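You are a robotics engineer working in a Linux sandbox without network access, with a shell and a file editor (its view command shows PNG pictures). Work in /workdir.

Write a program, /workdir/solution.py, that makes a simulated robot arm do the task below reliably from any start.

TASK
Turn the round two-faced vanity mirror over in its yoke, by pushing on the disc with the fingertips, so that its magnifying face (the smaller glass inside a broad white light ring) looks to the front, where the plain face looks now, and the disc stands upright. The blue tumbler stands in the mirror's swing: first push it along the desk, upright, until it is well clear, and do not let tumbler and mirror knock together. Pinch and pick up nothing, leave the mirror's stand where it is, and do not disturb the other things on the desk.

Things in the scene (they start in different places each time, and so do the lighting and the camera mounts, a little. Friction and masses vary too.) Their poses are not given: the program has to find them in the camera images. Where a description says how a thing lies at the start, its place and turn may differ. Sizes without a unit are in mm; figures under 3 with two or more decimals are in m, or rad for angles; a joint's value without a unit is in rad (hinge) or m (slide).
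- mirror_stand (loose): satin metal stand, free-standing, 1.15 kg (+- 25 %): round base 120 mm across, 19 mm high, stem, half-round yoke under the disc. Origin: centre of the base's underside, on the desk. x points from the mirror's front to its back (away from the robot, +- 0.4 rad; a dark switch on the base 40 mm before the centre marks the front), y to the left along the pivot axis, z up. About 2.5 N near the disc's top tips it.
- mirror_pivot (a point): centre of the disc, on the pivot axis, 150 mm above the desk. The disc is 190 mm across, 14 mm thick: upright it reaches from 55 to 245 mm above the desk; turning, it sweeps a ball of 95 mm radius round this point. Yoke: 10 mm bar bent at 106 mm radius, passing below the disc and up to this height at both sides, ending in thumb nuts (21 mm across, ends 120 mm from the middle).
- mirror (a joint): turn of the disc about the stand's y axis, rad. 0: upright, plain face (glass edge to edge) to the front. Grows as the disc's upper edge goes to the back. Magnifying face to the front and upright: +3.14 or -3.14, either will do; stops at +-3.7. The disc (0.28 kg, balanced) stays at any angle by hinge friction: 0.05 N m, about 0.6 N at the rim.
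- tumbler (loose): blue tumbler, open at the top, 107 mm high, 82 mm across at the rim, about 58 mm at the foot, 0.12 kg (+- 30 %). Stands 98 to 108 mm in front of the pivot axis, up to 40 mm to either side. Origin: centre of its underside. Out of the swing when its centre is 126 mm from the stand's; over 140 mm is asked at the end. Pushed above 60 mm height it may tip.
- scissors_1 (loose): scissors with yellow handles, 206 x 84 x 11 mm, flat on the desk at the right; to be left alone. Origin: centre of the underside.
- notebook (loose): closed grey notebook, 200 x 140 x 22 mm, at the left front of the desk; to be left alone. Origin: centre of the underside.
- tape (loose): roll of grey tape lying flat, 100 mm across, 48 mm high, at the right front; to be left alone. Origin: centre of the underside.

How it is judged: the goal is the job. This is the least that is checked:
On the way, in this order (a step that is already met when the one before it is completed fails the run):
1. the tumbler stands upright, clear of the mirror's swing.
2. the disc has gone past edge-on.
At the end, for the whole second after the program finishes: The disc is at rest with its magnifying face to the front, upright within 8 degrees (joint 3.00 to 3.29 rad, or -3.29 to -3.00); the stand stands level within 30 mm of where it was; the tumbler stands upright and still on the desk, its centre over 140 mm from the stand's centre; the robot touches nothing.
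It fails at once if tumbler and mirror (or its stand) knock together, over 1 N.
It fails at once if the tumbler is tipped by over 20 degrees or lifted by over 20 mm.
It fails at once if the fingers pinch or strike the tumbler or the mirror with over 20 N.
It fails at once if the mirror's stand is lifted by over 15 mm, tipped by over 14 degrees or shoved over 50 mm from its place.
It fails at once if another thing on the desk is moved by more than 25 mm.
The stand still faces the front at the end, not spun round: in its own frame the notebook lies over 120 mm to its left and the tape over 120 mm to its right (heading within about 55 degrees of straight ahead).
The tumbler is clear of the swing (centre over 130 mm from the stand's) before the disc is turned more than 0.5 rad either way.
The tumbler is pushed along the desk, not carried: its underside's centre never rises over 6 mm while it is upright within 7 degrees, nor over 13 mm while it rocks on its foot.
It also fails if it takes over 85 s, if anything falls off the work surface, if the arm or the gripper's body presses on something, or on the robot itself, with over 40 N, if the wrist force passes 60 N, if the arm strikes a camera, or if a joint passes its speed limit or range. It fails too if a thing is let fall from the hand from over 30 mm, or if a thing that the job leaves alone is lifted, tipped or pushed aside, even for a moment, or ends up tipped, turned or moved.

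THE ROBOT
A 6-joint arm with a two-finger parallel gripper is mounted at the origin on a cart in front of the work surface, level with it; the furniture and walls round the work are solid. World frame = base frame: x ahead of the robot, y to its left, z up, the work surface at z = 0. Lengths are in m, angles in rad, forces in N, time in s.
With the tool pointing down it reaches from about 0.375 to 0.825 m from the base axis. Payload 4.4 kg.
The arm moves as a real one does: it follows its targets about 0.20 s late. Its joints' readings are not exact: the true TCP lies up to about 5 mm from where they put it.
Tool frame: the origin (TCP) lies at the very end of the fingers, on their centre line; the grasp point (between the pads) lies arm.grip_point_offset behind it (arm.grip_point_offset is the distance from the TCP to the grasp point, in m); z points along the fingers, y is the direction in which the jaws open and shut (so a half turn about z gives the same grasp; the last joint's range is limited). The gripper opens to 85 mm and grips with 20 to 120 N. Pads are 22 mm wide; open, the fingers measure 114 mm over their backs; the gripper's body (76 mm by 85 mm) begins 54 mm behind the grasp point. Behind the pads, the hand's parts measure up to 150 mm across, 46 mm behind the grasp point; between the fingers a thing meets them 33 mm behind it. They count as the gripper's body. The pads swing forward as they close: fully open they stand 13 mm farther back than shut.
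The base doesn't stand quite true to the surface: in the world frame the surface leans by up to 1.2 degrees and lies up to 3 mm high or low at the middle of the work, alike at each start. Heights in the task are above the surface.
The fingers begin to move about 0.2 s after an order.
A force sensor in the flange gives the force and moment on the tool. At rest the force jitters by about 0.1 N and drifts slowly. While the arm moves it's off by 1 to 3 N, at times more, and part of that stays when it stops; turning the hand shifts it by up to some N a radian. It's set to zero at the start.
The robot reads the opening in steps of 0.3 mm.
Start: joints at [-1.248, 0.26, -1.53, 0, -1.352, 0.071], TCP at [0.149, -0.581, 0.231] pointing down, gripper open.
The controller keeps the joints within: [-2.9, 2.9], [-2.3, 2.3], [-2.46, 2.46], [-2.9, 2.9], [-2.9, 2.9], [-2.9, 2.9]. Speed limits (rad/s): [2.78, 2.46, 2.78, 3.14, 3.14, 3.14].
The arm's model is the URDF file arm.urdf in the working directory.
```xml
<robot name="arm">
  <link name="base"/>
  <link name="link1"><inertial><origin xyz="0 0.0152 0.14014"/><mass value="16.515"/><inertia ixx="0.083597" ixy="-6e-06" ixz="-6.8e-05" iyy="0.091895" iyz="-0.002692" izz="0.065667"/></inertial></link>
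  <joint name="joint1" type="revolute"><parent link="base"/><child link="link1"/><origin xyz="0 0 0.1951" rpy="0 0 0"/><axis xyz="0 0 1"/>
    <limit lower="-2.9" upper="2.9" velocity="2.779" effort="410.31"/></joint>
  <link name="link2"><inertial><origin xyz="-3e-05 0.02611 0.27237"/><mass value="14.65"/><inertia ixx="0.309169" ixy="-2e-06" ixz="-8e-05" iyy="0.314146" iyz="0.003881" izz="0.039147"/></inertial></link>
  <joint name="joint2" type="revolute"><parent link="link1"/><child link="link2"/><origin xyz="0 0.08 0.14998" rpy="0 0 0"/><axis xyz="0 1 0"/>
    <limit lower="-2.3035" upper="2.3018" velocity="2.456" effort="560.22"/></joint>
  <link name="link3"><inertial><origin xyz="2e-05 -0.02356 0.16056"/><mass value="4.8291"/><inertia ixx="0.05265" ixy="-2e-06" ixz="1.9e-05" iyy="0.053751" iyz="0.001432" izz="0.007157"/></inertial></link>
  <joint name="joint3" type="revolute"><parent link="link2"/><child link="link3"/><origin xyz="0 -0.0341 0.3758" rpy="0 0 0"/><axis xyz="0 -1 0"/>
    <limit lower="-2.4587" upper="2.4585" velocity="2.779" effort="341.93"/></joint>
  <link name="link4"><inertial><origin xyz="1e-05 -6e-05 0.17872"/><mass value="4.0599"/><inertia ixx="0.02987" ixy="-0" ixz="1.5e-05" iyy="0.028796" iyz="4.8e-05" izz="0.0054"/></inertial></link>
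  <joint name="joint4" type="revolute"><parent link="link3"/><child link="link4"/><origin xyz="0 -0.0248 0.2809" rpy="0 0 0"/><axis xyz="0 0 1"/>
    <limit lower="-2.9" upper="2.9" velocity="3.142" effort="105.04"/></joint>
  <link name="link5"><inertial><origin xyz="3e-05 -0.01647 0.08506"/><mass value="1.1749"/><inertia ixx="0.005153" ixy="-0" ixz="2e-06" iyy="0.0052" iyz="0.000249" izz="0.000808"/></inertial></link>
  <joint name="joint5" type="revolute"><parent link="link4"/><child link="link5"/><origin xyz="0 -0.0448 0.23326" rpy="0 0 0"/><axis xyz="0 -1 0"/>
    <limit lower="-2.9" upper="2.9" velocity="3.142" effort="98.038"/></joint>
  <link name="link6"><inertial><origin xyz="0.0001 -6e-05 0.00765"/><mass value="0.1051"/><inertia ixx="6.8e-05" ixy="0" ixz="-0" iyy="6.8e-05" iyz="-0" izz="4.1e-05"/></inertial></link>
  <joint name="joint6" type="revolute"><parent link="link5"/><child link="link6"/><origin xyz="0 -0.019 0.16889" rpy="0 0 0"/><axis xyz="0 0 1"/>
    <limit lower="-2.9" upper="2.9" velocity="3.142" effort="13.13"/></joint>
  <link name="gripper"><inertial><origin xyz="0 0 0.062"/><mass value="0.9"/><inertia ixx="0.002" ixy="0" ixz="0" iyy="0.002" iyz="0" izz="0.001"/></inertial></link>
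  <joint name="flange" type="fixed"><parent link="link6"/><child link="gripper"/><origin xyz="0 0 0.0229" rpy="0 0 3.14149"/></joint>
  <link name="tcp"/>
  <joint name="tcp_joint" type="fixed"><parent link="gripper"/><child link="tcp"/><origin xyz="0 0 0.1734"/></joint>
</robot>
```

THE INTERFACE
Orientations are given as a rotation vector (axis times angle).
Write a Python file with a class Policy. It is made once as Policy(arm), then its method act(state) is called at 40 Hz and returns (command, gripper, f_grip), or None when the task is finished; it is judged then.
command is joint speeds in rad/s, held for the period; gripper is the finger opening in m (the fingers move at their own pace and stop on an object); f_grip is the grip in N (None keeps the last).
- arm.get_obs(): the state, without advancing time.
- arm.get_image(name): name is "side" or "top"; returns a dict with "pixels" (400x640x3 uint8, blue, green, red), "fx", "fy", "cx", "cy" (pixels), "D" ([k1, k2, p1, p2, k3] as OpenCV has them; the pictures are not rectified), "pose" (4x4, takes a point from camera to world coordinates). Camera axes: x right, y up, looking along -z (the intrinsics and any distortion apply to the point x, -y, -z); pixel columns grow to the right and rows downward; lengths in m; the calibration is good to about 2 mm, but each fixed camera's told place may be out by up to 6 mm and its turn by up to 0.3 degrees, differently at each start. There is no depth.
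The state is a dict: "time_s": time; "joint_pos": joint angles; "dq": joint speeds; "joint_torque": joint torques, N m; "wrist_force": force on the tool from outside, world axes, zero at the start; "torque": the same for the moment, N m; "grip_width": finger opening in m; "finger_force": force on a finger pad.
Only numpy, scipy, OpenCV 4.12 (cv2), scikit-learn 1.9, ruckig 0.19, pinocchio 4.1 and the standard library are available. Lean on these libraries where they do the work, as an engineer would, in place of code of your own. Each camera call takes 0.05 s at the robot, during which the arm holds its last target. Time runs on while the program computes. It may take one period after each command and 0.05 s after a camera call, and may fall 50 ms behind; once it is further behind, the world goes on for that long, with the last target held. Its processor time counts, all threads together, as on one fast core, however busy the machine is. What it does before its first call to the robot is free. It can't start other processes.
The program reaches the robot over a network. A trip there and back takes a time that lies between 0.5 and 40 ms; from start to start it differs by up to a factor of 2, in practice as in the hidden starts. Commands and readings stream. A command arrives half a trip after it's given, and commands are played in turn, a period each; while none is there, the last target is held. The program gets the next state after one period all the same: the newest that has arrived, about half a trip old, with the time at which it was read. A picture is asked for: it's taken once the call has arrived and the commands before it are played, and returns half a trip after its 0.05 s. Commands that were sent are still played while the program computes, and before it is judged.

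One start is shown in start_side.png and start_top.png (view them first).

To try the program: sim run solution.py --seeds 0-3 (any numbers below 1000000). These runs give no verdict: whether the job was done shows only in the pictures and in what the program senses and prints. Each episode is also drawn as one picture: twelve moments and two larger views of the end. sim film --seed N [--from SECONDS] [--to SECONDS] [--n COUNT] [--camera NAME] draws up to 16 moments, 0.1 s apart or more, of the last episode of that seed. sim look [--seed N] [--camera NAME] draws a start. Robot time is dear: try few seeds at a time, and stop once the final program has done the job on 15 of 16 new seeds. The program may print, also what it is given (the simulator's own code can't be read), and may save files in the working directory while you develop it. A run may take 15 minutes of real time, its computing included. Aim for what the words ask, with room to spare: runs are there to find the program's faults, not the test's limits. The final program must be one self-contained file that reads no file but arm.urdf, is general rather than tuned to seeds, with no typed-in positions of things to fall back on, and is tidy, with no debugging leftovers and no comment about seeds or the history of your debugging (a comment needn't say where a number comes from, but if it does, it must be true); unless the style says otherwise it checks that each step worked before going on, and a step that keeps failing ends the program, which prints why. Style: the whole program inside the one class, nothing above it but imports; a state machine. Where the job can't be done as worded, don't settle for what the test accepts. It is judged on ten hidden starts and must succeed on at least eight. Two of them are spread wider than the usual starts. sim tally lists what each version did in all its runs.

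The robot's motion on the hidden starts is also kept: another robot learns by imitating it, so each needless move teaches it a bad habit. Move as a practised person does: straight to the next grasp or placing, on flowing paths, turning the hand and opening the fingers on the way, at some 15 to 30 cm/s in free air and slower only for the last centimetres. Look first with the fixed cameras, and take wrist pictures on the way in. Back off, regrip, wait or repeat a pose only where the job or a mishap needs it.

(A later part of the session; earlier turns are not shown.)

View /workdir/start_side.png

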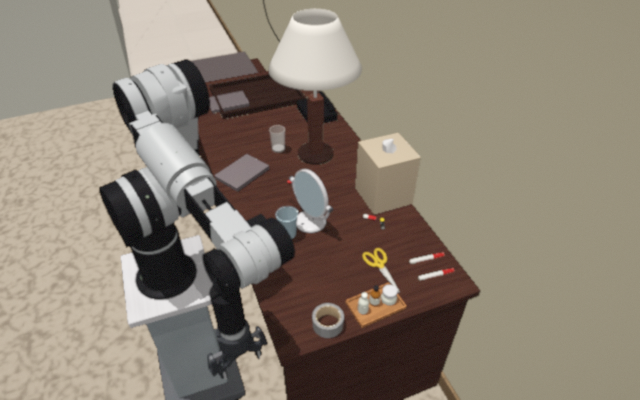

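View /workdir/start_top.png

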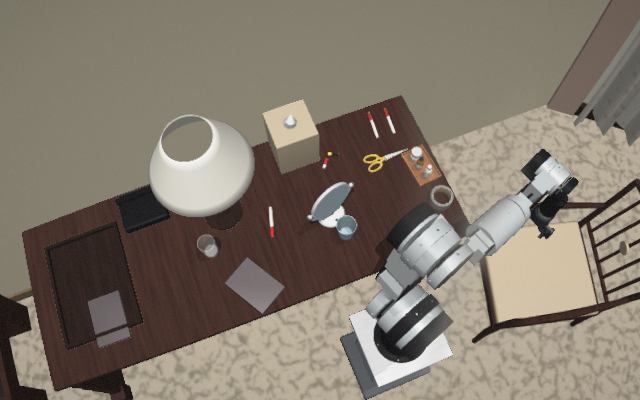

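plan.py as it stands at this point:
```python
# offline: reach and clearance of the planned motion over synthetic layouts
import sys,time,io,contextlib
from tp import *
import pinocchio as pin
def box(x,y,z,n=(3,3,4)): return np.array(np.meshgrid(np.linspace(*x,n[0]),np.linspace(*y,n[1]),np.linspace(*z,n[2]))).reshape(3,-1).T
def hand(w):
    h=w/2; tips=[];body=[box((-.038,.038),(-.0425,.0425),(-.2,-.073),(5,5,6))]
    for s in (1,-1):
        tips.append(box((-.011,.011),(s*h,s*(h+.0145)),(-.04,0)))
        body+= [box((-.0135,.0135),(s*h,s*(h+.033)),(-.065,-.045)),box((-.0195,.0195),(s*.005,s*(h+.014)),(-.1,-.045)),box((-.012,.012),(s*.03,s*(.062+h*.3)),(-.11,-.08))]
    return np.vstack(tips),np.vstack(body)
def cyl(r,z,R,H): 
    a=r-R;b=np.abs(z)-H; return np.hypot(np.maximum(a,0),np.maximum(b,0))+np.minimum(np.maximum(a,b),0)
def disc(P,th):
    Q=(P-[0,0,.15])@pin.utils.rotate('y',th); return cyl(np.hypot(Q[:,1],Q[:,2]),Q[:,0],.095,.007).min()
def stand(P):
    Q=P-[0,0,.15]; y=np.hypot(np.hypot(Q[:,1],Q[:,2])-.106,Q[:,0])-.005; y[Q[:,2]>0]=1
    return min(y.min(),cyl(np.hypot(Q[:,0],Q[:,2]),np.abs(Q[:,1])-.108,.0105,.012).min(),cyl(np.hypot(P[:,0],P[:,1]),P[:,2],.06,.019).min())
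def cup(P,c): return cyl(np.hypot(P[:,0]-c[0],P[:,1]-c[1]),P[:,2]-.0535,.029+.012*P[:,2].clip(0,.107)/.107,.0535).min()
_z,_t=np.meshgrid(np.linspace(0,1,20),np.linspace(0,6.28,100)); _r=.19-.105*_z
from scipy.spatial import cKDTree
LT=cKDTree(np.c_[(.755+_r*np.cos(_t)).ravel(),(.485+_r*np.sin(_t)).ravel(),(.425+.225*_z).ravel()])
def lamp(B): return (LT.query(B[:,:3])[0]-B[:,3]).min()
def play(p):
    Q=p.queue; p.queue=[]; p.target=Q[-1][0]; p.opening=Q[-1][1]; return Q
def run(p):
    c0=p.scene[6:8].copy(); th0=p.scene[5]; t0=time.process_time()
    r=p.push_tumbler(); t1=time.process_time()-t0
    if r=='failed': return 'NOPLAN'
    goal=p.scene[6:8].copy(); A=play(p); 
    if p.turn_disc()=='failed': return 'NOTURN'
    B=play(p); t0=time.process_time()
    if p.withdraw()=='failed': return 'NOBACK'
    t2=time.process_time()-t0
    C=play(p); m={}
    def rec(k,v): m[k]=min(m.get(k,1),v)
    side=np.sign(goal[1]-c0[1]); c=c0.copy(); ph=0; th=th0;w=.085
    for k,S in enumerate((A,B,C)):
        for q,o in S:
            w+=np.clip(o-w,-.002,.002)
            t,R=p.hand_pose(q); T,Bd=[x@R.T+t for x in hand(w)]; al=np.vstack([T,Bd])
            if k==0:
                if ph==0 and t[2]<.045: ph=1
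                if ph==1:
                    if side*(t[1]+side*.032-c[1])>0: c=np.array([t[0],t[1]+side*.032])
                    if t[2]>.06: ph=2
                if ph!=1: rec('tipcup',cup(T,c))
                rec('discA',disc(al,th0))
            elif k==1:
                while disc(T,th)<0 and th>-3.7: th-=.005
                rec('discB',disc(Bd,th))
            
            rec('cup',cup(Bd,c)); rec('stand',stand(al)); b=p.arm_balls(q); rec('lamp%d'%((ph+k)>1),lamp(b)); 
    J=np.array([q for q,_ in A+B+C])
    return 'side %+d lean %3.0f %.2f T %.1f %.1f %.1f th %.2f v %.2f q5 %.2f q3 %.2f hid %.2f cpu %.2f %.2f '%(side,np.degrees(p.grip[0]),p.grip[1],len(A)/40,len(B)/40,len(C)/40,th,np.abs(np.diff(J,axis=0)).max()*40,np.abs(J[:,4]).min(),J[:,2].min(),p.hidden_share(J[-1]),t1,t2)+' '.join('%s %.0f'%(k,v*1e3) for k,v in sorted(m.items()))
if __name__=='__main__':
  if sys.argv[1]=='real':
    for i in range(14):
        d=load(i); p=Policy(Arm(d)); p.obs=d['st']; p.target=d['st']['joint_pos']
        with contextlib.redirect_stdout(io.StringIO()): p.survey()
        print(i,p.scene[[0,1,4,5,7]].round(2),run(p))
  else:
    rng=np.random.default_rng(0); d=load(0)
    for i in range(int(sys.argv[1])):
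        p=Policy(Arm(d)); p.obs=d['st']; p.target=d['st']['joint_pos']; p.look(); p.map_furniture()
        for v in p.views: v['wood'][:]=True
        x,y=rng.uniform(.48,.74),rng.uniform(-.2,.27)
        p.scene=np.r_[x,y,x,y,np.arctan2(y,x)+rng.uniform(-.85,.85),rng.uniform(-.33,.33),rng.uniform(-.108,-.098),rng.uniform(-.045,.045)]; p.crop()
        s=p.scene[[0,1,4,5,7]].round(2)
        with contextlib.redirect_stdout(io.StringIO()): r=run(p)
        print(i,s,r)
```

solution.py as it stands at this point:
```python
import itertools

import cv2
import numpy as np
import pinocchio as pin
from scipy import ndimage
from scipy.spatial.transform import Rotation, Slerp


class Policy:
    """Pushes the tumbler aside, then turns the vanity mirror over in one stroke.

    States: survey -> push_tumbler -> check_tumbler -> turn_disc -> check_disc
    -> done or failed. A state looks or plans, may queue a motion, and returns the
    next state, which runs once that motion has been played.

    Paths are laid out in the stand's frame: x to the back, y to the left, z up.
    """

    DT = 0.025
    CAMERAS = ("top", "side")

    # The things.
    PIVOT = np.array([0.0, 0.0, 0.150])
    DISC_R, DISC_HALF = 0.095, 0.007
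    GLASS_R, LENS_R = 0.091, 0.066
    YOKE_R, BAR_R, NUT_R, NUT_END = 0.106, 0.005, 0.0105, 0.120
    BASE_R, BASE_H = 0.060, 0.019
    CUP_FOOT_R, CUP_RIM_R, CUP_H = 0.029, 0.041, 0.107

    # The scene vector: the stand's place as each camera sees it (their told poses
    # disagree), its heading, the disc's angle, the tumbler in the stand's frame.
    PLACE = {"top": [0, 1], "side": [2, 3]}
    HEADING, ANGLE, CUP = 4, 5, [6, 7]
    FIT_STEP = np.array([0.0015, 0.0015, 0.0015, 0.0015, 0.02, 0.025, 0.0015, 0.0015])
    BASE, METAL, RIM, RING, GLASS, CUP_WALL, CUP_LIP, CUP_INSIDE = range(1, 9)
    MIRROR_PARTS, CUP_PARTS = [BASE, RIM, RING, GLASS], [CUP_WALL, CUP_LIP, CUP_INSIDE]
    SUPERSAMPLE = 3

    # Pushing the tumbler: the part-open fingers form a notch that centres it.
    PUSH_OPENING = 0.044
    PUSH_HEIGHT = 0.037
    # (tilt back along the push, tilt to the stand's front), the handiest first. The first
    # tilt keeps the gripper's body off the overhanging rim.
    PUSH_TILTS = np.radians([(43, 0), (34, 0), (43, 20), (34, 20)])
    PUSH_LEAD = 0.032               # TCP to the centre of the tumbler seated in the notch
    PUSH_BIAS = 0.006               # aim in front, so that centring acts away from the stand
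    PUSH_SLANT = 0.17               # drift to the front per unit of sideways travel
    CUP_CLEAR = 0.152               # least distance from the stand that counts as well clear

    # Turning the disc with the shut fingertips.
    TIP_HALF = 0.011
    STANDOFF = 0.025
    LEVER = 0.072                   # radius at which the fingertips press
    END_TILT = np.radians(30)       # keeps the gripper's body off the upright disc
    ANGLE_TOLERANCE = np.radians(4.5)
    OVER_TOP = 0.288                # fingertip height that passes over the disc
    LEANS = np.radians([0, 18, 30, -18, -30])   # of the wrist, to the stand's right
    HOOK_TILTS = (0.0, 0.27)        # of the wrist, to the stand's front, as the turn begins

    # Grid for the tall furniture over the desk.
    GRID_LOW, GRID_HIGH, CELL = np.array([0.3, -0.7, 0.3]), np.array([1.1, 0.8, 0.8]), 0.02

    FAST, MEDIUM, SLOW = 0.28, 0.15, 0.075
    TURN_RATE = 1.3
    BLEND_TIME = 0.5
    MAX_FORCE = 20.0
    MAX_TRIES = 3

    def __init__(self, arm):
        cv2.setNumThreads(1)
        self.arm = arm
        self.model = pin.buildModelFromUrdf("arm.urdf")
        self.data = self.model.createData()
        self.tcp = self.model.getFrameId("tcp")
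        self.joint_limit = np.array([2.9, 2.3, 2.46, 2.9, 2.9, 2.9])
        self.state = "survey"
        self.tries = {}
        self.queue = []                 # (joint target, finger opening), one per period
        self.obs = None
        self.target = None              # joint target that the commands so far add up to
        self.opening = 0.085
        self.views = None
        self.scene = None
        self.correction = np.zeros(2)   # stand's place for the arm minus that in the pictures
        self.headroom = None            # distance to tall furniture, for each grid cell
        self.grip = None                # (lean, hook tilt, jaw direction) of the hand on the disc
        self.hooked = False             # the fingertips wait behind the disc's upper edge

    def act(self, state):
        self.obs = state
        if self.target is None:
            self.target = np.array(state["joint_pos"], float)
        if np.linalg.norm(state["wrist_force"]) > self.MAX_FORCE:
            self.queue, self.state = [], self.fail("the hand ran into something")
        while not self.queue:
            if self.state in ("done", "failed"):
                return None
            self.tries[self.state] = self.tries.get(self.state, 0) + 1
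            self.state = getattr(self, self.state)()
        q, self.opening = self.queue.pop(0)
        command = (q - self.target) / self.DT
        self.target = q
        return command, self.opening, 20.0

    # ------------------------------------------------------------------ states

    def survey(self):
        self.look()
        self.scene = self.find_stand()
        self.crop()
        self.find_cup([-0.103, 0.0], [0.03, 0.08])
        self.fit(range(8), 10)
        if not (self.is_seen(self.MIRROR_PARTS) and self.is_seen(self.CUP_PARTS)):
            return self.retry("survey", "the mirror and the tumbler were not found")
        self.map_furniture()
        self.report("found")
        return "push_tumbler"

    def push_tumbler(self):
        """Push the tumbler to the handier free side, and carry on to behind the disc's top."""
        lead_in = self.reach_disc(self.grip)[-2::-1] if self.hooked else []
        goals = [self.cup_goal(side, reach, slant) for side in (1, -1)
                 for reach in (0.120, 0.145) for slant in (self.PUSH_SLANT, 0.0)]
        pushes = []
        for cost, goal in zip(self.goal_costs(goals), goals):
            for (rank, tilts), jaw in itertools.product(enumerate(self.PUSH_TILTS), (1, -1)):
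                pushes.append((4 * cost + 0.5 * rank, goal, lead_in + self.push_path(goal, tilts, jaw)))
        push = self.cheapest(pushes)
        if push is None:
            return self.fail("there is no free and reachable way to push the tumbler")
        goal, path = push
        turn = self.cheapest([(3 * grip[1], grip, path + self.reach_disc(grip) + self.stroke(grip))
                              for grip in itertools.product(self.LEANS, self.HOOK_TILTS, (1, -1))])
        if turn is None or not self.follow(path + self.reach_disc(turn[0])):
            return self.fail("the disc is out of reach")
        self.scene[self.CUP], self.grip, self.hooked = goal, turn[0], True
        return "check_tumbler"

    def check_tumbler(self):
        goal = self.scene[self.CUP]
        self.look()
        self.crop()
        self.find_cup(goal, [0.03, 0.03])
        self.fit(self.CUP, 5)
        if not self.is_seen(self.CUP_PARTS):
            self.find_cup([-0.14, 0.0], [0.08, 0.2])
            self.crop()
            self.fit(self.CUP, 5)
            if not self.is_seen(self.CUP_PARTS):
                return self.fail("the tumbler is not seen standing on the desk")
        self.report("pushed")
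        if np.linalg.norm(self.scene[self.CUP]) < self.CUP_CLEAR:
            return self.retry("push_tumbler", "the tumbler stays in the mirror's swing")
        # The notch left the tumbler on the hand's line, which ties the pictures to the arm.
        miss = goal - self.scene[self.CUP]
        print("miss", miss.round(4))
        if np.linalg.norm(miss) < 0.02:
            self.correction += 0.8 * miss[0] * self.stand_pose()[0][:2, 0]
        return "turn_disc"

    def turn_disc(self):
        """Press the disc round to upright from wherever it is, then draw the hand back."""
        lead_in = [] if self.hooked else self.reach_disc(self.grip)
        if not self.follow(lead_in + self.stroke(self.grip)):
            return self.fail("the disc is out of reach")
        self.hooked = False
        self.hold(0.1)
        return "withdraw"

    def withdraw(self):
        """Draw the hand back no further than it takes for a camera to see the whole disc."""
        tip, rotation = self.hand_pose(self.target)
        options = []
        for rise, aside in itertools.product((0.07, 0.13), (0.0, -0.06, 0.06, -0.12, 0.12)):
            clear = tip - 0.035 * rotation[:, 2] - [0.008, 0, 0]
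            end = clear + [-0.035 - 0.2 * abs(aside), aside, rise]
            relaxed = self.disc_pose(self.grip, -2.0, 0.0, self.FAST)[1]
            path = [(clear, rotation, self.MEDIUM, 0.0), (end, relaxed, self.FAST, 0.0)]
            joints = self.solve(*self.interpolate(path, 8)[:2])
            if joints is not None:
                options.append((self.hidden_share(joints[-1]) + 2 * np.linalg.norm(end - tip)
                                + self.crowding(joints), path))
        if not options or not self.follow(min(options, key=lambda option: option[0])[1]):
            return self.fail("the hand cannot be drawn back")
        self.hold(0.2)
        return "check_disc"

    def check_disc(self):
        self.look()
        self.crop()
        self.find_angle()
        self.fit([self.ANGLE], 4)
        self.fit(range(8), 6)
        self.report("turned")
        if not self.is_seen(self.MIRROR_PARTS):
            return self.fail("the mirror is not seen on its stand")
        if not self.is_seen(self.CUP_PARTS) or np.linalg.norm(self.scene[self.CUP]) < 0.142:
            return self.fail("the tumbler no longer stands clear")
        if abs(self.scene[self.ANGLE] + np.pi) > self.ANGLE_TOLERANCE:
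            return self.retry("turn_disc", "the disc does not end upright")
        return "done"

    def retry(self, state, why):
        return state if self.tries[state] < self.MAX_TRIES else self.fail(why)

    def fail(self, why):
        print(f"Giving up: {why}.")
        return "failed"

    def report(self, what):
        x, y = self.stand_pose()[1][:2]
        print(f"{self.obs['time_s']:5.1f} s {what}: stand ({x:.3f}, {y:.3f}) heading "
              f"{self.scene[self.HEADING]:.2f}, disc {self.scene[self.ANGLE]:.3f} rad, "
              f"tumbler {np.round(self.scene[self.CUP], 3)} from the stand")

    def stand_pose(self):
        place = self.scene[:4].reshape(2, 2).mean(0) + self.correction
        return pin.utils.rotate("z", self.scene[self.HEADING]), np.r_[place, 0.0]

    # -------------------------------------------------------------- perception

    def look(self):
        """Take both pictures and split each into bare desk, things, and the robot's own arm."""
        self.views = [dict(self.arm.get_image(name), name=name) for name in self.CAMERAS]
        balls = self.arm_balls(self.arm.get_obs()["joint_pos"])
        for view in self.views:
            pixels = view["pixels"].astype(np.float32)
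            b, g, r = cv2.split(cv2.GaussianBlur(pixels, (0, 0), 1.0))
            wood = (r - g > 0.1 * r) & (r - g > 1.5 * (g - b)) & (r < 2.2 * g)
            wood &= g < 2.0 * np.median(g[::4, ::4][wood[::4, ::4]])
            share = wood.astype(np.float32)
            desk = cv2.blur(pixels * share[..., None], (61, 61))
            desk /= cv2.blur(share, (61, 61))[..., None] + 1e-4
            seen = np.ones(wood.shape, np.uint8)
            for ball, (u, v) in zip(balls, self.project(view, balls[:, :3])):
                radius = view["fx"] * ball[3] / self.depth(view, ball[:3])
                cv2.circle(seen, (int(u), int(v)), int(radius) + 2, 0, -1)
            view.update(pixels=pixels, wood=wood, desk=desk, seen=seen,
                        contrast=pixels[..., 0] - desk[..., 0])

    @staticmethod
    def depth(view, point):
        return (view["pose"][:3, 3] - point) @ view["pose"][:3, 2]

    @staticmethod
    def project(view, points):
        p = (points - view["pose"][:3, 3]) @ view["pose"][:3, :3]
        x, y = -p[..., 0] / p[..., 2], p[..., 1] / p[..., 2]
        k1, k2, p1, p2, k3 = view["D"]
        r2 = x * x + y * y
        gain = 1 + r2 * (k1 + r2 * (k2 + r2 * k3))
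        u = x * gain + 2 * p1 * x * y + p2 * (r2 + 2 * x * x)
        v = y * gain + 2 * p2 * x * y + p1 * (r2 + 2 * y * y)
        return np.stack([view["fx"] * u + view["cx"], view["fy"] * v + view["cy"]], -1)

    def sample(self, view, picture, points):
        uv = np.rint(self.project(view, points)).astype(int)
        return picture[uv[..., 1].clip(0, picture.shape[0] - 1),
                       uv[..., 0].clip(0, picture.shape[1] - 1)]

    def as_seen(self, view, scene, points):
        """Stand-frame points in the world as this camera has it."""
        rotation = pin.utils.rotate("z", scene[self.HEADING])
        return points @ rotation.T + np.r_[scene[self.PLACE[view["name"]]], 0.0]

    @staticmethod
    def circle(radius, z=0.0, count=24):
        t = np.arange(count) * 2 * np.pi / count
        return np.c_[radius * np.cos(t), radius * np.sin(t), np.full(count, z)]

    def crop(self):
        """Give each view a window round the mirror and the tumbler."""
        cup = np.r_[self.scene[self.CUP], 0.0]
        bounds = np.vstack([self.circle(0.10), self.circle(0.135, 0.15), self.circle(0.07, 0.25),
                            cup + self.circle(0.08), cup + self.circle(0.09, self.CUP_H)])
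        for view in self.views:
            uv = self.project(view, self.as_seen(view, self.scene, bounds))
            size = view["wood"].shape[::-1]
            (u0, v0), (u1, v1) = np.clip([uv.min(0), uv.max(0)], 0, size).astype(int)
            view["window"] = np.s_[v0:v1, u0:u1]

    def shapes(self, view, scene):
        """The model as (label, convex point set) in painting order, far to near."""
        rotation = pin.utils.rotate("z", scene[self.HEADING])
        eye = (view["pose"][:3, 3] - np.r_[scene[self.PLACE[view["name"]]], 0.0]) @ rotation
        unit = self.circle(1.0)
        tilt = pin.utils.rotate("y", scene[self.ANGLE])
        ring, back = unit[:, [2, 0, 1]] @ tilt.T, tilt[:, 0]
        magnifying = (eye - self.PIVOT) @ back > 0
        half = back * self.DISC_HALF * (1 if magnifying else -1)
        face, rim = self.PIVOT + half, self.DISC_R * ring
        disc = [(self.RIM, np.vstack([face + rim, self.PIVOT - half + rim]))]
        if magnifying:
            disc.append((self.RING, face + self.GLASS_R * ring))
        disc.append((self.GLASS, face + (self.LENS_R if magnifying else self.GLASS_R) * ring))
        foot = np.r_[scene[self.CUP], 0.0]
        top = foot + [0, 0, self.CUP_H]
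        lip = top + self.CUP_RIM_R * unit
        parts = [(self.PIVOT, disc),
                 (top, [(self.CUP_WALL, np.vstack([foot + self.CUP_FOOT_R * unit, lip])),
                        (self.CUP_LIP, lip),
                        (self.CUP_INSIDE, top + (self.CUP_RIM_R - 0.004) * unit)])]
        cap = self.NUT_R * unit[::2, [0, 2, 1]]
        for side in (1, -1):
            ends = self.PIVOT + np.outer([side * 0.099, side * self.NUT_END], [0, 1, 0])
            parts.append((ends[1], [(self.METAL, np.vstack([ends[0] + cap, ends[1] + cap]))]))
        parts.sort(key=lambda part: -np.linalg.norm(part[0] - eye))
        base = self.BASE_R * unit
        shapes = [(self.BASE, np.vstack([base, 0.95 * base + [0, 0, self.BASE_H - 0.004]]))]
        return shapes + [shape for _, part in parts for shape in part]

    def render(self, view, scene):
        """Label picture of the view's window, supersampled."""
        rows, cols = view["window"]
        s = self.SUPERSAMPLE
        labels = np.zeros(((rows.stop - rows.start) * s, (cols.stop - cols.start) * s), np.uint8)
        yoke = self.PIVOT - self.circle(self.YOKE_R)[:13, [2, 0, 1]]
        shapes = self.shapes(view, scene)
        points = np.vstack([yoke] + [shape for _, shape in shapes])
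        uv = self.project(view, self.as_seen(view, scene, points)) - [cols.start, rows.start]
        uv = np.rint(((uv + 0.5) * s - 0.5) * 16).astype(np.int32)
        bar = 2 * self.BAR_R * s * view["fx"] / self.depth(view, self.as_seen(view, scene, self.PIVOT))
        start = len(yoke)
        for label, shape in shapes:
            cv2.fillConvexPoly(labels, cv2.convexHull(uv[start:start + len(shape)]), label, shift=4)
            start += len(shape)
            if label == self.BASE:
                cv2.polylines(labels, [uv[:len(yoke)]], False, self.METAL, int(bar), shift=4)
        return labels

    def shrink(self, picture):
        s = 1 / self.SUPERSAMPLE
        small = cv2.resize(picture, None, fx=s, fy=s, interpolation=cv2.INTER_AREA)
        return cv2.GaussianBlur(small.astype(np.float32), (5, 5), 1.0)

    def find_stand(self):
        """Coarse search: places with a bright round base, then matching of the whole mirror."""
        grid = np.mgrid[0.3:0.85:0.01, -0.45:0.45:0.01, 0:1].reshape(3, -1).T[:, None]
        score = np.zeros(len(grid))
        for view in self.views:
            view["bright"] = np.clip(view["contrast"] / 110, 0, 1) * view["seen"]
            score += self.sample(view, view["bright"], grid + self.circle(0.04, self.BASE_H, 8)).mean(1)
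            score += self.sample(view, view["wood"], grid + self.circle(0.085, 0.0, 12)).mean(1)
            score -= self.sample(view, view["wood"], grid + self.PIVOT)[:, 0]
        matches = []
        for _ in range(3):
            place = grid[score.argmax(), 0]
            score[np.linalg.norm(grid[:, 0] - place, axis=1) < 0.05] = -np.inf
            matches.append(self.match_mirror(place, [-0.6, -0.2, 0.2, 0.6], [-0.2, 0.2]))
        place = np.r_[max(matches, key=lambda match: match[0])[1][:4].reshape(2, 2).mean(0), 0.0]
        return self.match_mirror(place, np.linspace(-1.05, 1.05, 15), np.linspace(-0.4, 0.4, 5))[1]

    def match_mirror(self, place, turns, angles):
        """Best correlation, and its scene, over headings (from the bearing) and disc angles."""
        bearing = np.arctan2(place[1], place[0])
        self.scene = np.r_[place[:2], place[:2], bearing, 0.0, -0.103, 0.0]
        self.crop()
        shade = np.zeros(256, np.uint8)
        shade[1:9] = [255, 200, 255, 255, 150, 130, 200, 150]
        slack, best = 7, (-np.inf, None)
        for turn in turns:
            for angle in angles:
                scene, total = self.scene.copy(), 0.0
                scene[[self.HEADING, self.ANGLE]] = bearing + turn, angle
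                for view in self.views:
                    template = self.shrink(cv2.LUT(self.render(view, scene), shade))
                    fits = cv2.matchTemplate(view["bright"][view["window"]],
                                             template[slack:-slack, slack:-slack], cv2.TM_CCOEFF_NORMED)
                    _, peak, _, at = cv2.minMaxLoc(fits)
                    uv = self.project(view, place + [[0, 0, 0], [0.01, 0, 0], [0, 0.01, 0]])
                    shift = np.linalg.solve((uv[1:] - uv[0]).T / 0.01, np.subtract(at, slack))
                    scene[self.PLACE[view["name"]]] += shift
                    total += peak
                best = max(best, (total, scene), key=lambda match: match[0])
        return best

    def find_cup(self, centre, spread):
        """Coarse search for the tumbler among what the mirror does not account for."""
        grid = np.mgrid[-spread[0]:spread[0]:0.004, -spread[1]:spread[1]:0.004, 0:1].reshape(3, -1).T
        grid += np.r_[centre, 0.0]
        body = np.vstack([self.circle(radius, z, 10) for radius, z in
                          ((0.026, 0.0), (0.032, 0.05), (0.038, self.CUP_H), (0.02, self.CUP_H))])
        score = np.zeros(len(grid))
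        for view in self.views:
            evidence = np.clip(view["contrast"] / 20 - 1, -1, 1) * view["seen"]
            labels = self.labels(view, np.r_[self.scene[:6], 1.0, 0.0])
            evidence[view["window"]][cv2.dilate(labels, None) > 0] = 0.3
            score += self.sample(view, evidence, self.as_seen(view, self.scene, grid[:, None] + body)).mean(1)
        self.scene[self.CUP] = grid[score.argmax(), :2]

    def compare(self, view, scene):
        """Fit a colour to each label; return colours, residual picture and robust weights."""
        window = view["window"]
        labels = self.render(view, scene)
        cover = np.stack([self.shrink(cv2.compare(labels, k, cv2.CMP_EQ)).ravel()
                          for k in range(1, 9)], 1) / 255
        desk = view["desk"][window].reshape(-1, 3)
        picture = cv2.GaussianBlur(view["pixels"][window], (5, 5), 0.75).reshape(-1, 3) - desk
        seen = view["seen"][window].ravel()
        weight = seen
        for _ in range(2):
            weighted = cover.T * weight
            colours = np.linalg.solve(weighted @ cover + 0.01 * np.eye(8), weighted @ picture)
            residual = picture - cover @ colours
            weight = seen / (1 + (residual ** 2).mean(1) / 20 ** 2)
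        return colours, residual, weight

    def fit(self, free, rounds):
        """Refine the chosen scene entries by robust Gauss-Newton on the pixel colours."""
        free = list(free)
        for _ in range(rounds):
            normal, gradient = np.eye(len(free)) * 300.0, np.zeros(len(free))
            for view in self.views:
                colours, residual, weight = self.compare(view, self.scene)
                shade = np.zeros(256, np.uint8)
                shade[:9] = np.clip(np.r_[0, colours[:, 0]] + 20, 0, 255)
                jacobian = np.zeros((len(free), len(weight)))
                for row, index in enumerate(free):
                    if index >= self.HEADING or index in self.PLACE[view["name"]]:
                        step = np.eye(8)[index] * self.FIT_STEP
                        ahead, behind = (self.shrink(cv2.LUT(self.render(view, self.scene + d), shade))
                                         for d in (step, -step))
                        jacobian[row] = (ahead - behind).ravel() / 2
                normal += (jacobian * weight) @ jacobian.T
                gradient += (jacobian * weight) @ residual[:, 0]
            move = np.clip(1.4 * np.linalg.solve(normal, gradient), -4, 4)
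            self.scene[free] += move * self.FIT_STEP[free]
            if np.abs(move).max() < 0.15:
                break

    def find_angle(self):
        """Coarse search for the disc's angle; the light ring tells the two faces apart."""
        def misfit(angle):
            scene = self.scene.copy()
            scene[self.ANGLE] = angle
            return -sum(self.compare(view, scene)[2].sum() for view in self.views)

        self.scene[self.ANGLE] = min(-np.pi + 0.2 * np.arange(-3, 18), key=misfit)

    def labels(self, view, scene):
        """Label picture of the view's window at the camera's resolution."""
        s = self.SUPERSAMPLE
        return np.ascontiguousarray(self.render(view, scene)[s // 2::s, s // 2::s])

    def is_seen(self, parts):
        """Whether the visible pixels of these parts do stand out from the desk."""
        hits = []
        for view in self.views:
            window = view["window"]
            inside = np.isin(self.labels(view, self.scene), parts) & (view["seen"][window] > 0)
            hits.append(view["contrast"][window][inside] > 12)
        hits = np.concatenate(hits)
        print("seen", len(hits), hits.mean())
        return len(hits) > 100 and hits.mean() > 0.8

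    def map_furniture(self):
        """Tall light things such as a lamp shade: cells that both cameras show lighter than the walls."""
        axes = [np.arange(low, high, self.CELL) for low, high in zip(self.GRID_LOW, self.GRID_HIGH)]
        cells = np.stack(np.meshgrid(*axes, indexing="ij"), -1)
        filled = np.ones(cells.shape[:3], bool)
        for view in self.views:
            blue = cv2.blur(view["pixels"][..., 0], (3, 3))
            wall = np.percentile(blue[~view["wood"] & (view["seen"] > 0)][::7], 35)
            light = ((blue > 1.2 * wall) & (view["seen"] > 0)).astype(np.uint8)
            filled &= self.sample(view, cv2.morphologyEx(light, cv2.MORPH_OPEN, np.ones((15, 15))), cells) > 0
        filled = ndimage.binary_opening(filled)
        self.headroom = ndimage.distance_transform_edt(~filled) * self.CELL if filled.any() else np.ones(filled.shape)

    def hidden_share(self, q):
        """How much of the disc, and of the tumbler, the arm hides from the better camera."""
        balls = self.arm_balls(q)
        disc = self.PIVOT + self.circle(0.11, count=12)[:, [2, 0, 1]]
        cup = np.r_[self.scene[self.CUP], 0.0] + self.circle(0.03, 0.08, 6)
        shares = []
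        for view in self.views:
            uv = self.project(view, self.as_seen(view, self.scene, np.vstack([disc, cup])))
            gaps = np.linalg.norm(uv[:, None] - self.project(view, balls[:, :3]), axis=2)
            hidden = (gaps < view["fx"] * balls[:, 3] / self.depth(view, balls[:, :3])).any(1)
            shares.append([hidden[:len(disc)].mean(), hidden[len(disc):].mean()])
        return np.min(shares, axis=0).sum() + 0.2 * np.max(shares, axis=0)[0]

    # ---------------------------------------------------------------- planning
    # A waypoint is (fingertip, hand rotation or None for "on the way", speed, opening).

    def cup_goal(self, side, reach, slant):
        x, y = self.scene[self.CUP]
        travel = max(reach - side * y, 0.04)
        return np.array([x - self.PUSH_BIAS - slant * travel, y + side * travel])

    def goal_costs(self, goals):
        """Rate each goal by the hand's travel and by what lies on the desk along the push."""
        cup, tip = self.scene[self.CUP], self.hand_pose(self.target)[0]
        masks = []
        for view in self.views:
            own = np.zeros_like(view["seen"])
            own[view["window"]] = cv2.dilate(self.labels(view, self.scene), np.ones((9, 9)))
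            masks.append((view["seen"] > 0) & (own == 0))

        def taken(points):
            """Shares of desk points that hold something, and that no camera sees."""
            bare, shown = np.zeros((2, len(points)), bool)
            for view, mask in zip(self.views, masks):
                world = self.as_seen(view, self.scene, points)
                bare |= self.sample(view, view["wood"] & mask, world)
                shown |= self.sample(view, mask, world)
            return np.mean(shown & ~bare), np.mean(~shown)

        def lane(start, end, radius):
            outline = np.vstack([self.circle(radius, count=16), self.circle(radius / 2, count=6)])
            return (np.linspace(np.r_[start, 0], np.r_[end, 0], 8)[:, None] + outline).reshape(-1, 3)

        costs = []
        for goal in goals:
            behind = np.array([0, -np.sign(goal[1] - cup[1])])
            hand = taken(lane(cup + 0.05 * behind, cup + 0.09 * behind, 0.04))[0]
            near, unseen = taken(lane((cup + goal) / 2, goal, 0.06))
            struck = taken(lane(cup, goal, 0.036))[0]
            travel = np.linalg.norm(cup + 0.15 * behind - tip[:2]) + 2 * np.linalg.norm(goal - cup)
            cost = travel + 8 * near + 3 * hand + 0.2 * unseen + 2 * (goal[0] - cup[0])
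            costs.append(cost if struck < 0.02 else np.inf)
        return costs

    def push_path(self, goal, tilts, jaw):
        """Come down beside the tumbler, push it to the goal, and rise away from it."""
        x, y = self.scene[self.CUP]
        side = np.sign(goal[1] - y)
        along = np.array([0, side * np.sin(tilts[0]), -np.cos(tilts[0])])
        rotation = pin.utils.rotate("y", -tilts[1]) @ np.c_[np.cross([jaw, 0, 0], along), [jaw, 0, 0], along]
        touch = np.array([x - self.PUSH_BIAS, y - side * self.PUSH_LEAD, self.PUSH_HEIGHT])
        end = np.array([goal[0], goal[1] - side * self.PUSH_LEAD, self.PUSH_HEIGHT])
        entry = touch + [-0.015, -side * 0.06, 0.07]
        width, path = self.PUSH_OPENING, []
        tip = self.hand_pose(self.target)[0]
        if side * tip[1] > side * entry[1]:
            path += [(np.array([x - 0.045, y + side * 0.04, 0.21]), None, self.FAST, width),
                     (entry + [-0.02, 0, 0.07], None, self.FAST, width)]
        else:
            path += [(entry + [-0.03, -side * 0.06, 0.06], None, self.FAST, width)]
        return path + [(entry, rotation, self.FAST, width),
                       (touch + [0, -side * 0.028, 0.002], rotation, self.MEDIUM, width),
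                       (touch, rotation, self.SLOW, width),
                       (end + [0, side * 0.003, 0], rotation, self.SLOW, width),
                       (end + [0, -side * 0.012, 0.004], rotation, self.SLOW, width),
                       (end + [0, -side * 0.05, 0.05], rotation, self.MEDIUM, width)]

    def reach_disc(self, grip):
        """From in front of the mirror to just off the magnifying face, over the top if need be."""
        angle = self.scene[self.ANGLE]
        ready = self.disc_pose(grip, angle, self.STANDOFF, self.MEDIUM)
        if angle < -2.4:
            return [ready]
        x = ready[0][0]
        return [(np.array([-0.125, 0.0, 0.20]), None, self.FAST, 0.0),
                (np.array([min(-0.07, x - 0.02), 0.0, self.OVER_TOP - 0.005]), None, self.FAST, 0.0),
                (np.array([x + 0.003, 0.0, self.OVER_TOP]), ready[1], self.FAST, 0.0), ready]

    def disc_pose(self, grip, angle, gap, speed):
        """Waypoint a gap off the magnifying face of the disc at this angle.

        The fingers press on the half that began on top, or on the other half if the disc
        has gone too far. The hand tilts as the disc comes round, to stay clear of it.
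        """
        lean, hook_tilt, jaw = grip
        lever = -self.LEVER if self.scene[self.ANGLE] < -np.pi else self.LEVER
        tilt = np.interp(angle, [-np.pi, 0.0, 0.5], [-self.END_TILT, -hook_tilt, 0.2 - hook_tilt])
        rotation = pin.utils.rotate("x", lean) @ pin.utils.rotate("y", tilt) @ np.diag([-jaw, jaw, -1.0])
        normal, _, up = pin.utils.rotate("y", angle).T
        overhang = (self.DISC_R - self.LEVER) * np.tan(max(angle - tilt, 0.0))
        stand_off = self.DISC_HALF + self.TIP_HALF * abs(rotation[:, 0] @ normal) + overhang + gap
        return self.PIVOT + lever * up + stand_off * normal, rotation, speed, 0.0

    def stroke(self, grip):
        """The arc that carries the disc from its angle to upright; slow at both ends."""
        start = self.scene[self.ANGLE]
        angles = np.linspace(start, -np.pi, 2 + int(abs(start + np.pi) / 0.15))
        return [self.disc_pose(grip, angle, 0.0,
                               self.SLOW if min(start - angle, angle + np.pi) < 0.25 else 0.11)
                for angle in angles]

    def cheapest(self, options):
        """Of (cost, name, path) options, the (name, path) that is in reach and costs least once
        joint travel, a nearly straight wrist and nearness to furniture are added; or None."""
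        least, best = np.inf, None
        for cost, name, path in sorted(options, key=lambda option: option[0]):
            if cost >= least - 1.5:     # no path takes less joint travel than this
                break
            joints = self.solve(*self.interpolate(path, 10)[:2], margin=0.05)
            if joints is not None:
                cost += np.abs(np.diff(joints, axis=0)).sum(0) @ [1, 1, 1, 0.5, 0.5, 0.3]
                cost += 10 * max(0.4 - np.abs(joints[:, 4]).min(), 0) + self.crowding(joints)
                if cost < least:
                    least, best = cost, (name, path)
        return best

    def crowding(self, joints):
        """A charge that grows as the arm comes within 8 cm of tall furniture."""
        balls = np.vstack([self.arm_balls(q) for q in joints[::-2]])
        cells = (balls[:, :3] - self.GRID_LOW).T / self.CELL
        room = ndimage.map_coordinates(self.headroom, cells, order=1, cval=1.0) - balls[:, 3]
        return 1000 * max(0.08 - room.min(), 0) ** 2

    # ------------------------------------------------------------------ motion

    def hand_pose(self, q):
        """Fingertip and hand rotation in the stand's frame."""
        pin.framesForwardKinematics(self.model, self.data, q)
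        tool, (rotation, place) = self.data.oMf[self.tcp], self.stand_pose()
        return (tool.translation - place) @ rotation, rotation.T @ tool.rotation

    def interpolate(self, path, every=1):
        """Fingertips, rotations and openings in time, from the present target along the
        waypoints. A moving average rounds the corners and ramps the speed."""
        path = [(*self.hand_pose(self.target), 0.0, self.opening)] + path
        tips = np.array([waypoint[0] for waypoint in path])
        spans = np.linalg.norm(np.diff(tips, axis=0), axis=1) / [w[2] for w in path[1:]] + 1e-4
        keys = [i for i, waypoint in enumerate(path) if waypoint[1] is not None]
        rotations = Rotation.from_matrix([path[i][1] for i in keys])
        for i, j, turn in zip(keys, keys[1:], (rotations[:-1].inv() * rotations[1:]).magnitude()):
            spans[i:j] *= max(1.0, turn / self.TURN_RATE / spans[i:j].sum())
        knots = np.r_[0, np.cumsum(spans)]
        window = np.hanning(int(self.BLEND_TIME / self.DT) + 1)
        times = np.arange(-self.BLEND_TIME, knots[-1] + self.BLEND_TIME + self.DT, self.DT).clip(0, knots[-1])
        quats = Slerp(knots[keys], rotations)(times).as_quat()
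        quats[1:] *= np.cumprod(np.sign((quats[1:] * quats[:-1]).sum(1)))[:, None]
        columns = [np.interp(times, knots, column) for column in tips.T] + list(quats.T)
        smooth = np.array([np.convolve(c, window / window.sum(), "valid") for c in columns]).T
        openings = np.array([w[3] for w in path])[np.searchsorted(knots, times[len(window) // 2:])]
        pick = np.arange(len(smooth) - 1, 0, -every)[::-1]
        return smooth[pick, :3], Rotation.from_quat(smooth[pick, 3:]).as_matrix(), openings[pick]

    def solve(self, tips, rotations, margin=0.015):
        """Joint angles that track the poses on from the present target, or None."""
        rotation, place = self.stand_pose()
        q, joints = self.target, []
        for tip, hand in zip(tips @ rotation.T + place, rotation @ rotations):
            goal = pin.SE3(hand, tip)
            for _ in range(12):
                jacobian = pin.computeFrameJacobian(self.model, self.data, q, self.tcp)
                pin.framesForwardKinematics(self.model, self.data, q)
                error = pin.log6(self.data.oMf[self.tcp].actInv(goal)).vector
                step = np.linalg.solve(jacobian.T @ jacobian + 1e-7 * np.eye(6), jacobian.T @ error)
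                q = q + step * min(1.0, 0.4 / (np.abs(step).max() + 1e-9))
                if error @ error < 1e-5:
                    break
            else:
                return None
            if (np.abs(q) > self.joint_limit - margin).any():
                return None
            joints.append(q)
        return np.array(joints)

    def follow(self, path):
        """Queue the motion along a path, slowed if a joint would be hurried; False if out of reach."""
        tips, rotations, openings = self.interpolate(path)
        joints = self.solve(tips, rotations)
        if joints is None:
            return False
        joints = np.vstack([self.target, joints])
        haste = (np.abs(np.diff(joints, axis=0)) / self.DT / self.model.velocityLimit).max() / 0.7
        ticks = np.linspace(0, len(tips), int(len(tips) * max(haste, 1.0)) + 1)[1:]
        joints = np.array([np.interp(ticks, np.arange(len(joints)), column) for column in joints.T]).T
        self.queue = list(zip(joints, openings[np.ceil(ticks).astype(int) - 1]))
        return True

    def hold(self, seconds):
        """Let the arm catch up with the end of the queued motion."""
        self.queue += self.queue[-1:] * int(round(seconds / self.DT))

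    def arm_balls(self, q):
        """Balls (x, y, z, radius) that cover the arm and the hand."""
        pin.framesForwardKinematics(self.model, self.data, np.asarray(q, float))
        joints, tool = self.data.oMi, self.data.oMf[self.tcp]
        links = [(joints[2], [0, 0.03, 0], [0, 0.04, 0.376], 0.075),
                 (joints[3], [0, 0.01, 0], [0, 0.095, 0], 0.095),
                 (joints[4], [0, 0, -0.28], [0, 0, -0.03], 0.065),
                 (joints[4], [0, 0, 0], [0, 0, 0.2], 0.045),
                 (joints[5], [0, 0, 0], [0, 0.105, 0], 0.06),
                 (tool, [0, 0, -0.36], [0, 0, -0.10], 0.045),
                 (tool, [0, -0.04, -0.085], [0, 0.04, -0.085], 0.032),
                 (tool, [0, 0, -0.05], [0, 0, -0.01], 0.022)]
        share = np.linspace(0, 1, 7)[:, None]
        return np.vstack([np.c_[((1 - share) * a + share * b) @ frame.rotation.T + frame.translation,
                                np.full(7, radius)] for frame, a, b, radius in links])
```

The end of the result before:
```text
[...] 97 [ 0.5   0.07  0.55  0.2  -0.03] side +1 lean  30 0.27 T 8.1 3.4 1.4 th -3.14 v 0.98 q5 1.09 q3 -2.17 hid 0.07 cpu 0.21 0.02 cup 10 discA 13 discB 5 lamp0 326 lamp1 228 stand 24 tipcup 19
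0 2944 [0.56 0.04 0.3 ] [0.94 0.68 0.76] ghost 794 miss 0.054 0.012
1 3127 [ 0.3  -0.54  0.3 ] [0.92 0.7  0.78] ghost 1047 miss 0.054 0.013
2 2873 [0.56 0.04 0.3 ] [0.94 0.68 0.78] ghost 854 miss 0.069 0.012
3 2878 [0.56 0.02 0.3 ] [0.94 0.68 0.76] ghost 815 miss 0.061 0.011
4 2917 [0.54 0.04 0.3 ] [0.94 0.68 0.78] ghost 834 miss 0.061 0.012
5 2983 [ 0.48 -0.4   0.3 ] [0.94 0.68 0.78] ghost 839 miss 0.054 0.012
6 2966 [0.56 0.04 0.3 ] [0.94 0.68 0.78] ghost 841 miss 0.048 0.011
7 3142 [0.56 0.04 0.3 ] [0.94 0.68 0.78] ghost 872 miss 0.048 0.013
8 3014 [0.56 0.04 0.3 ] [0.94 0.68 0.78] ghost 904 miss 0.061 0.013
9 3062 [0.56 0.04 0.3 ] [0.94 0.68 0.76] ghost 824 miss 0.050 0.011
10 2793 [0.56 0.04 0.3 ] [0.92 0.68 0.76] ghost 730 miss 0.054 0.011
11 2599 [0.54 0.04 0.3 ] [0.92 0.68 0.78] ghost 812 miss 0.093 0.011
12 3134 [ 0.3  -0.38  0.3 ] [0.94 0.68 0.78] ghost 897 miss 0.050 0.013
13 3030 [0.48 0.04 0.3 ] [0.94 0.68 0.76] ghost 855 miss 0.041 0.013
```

```bash
cd /workdir; python - <<'E'
s=open('solution.py').read()
a=s.index('    def map_furniture'); b=s.index('    def hidden_share')
s=s[:a]+'''    def find_lamp(self):
        """The lamp shade as a stack of discs (x, y, z, radius): the largest upright round body
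        within what both cameras show lighter than the walls."""
        axes = [np.arange(low, high, self.CELL) for low, high in zip(self.GRID_LOW, self.GRID_HIGH)]
        cells = np.stack(np.meshgrid(*axes, indexing="ij"), -1)
        filled = np.ones(cells.shape[:3], bool)
        for view in self.views:
            blue = cv2.blur(view["pixels"][..., 0], (3, 3))
            wall = np.percentile(blue[~view["wood"] & (view["seen"] > 0)][::7], 30)
            light = ((blue > 1.15 * wall) & (view["seen"] > 0)).astype(np.uint8)
            light = cv2.morphologyEx(light, cv2.MORPH_OPEN, np.ones((3, 3)))
            view['light'] = ndimage.binary_fill_holes(light)
            filled &= self.sample(view, ndimage.binary_fill_holes(light), cells)
        inside = ndimage.distance_transform_edt(np.pad(filled, 1), [self.CELL, self.CELL, 1.0])[1:-1, 1:-1, 1:-1]
        axis = np.unravel_index((inside ** 2).sum(2).argmax(), inside.shape[:2])
        discs = np.c_[cells[axis], inside[axis]]
        return discs[discs[:, 3] > 0.05]

'''+s[b:]
s=s.replace("self.map_furniture()","self.lamp = self.find_lamp()").replace("self.headroom = None            # distance to tall furniture, for each grid cell","self.lamp = None")
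s=s.replace('''        cells = (balls[:, :3] - self.GRID_LOW).T / self.CELL
        room = ndimage.map_coordinates(self.headroom, cells, order=1, cval=1.0) - balls[:, 3]
        return 1000 * max(0.08 - room.min(), 0) ** 2
''','''        apart = balls[:, None, :3] - self.lamp[:, :3]
        across = np.maximum(np.hypot(apart[..., 0], apart[..., 1]) - self.lamp[:, 3], 0)
        room = (np.hypot(across, apart[..., 2]) - balls[:, 3:]).min(initial=1.0)
        return 1000 * max(0.08 - room, 0) ** 2
''').replace("within 8 cm of tall furniture","within 8 cm of the lamp shade").replace("nearness to furniture","nearness to the lamp").replace("# Grid for the tall furniture over the desk.","# Grid over the desk in which the lamp shade is sought.").replace("np.array([0.3, -0.7, 0.3]), np.array([1.1, 0.8, 0.8]), 0.02","np.array([0.3, -0.7, 0.3]), np.array([1.1, 0.8, 0.8]), 0.015")
s=s.replace("return self.PIVOT + lever * up + stand_off * normal, rotation, speed, 0.0","aside = [0, -0.03 * np.sin(lean), 0]\n        return self.PIVOT + lever * up + stand_off * normal + aside, rotation, speed, 0.0")
s=s.replace("(43, 0), (34, 0), (43, 20), (34, 20)","(43, 0), (35, 0), (43, 20), (35, 20)").replace("4 * cost + 0.5 * rank","4 * cost + 0.8 * rank")
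s=s.replace("(3 * grip[1], grip,","(6 * grip[1] + abs(grip[0]), grip,")
open('solution.py','w').write(s)
s=open('plan.py').read()
s=s.replace("p.map_furniture()","p.lamp=p.find_lamp()").replace("box((-.0195,.0195),(s*.005,s*(h+.014)),(-.1,-.045))","box((-.0195,.0195),(s*.005,s*(h+.014)),(-.1,-.052)),box((-.0195,.0195),(s*h,s*(h+.014)),(-.052,-.045))")
open('plan.py','w').write(s)
E
export OMP_NUM_THREADS=1
python - <<'E'
from plan import *
o=[]
for i in range(14):
    d=load(i); p=Policy(Arm(d)); p.look(); t=time.process_time(); L=p.find_lamp(); t=time.process_time()-t
    print(i,L[0,:3].round(3),L[-1,2].round(3),(L[::2,3]*1e3).round().astype(int),round(t,3))
    o.append(np.hstack([cv2.resize(np.where(v['light'][...,None],v['pixels']*[.6,.6,1],v['pixels']).astype(np.uint8),None,fx=.45,fy=.45) for v in p.views]))
cv2.imwrite('pics/l.png',np.vstack([np.hstack(o[i:i+3]) for i in (0,3,6,9)]))
E
```

View /workdir/pics/l.png

```text
0 [0.75  0.485 0.375] 0.66 [ 75 129 180 181 168 153 138 121 108  95] 0.051
1 [0.75  0.485 0.36 ] 0.705 [ 60 114 162 181 168 150 134 121 108  95  75  60] 0.049
2 [0.69  0.53  0.375] 0.555 [ 62  95 106 106  90  75  60] 0.053
3 [0.75  0.47  0.375] 0.66 [ 67 121 176 181 162 148 134 121 106  95] 0.053
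4 [0.675 0.53  0.375] 0.555 [ 62  95 106 101  87  67  54] 0.054
5 [0.75  0.485 0.375] 0.66 [ 67 117 171 181 162 150 134 117 106  87] 0.054
6 [0.69  0.53  0.375] 0.54 [ 62  95 106 105  87  67] 0.051
7 [0.75  0.485 0.375] 0.66 [ 75 128 180 182 171 153 142 121 109  95] 0.054
8 [0.705 0.545 0.345] 0.54 [ 62  95 101 106  91  75  62] 0.055
9 [0.675 0.485 0.39 ] 0.57 [ 54  90 105 120 105  75  60] 0.058
10 [0.69  0.545 0.375] 0.555 [ 67  95 101 101  81  67  54] 0.057
11 [0.69  0.545 0.375] 0.54 [ 75 101 106  91  76  62] 0.055
12 [0.75  0.485 0.375] 0.66 [ 75 134 180 181 166 151 135 120 105  91] 0.052
13 [0.675 0.485 0.39 ] 0.57 [ 54  91 109 106  90  75  60] 0.053
```

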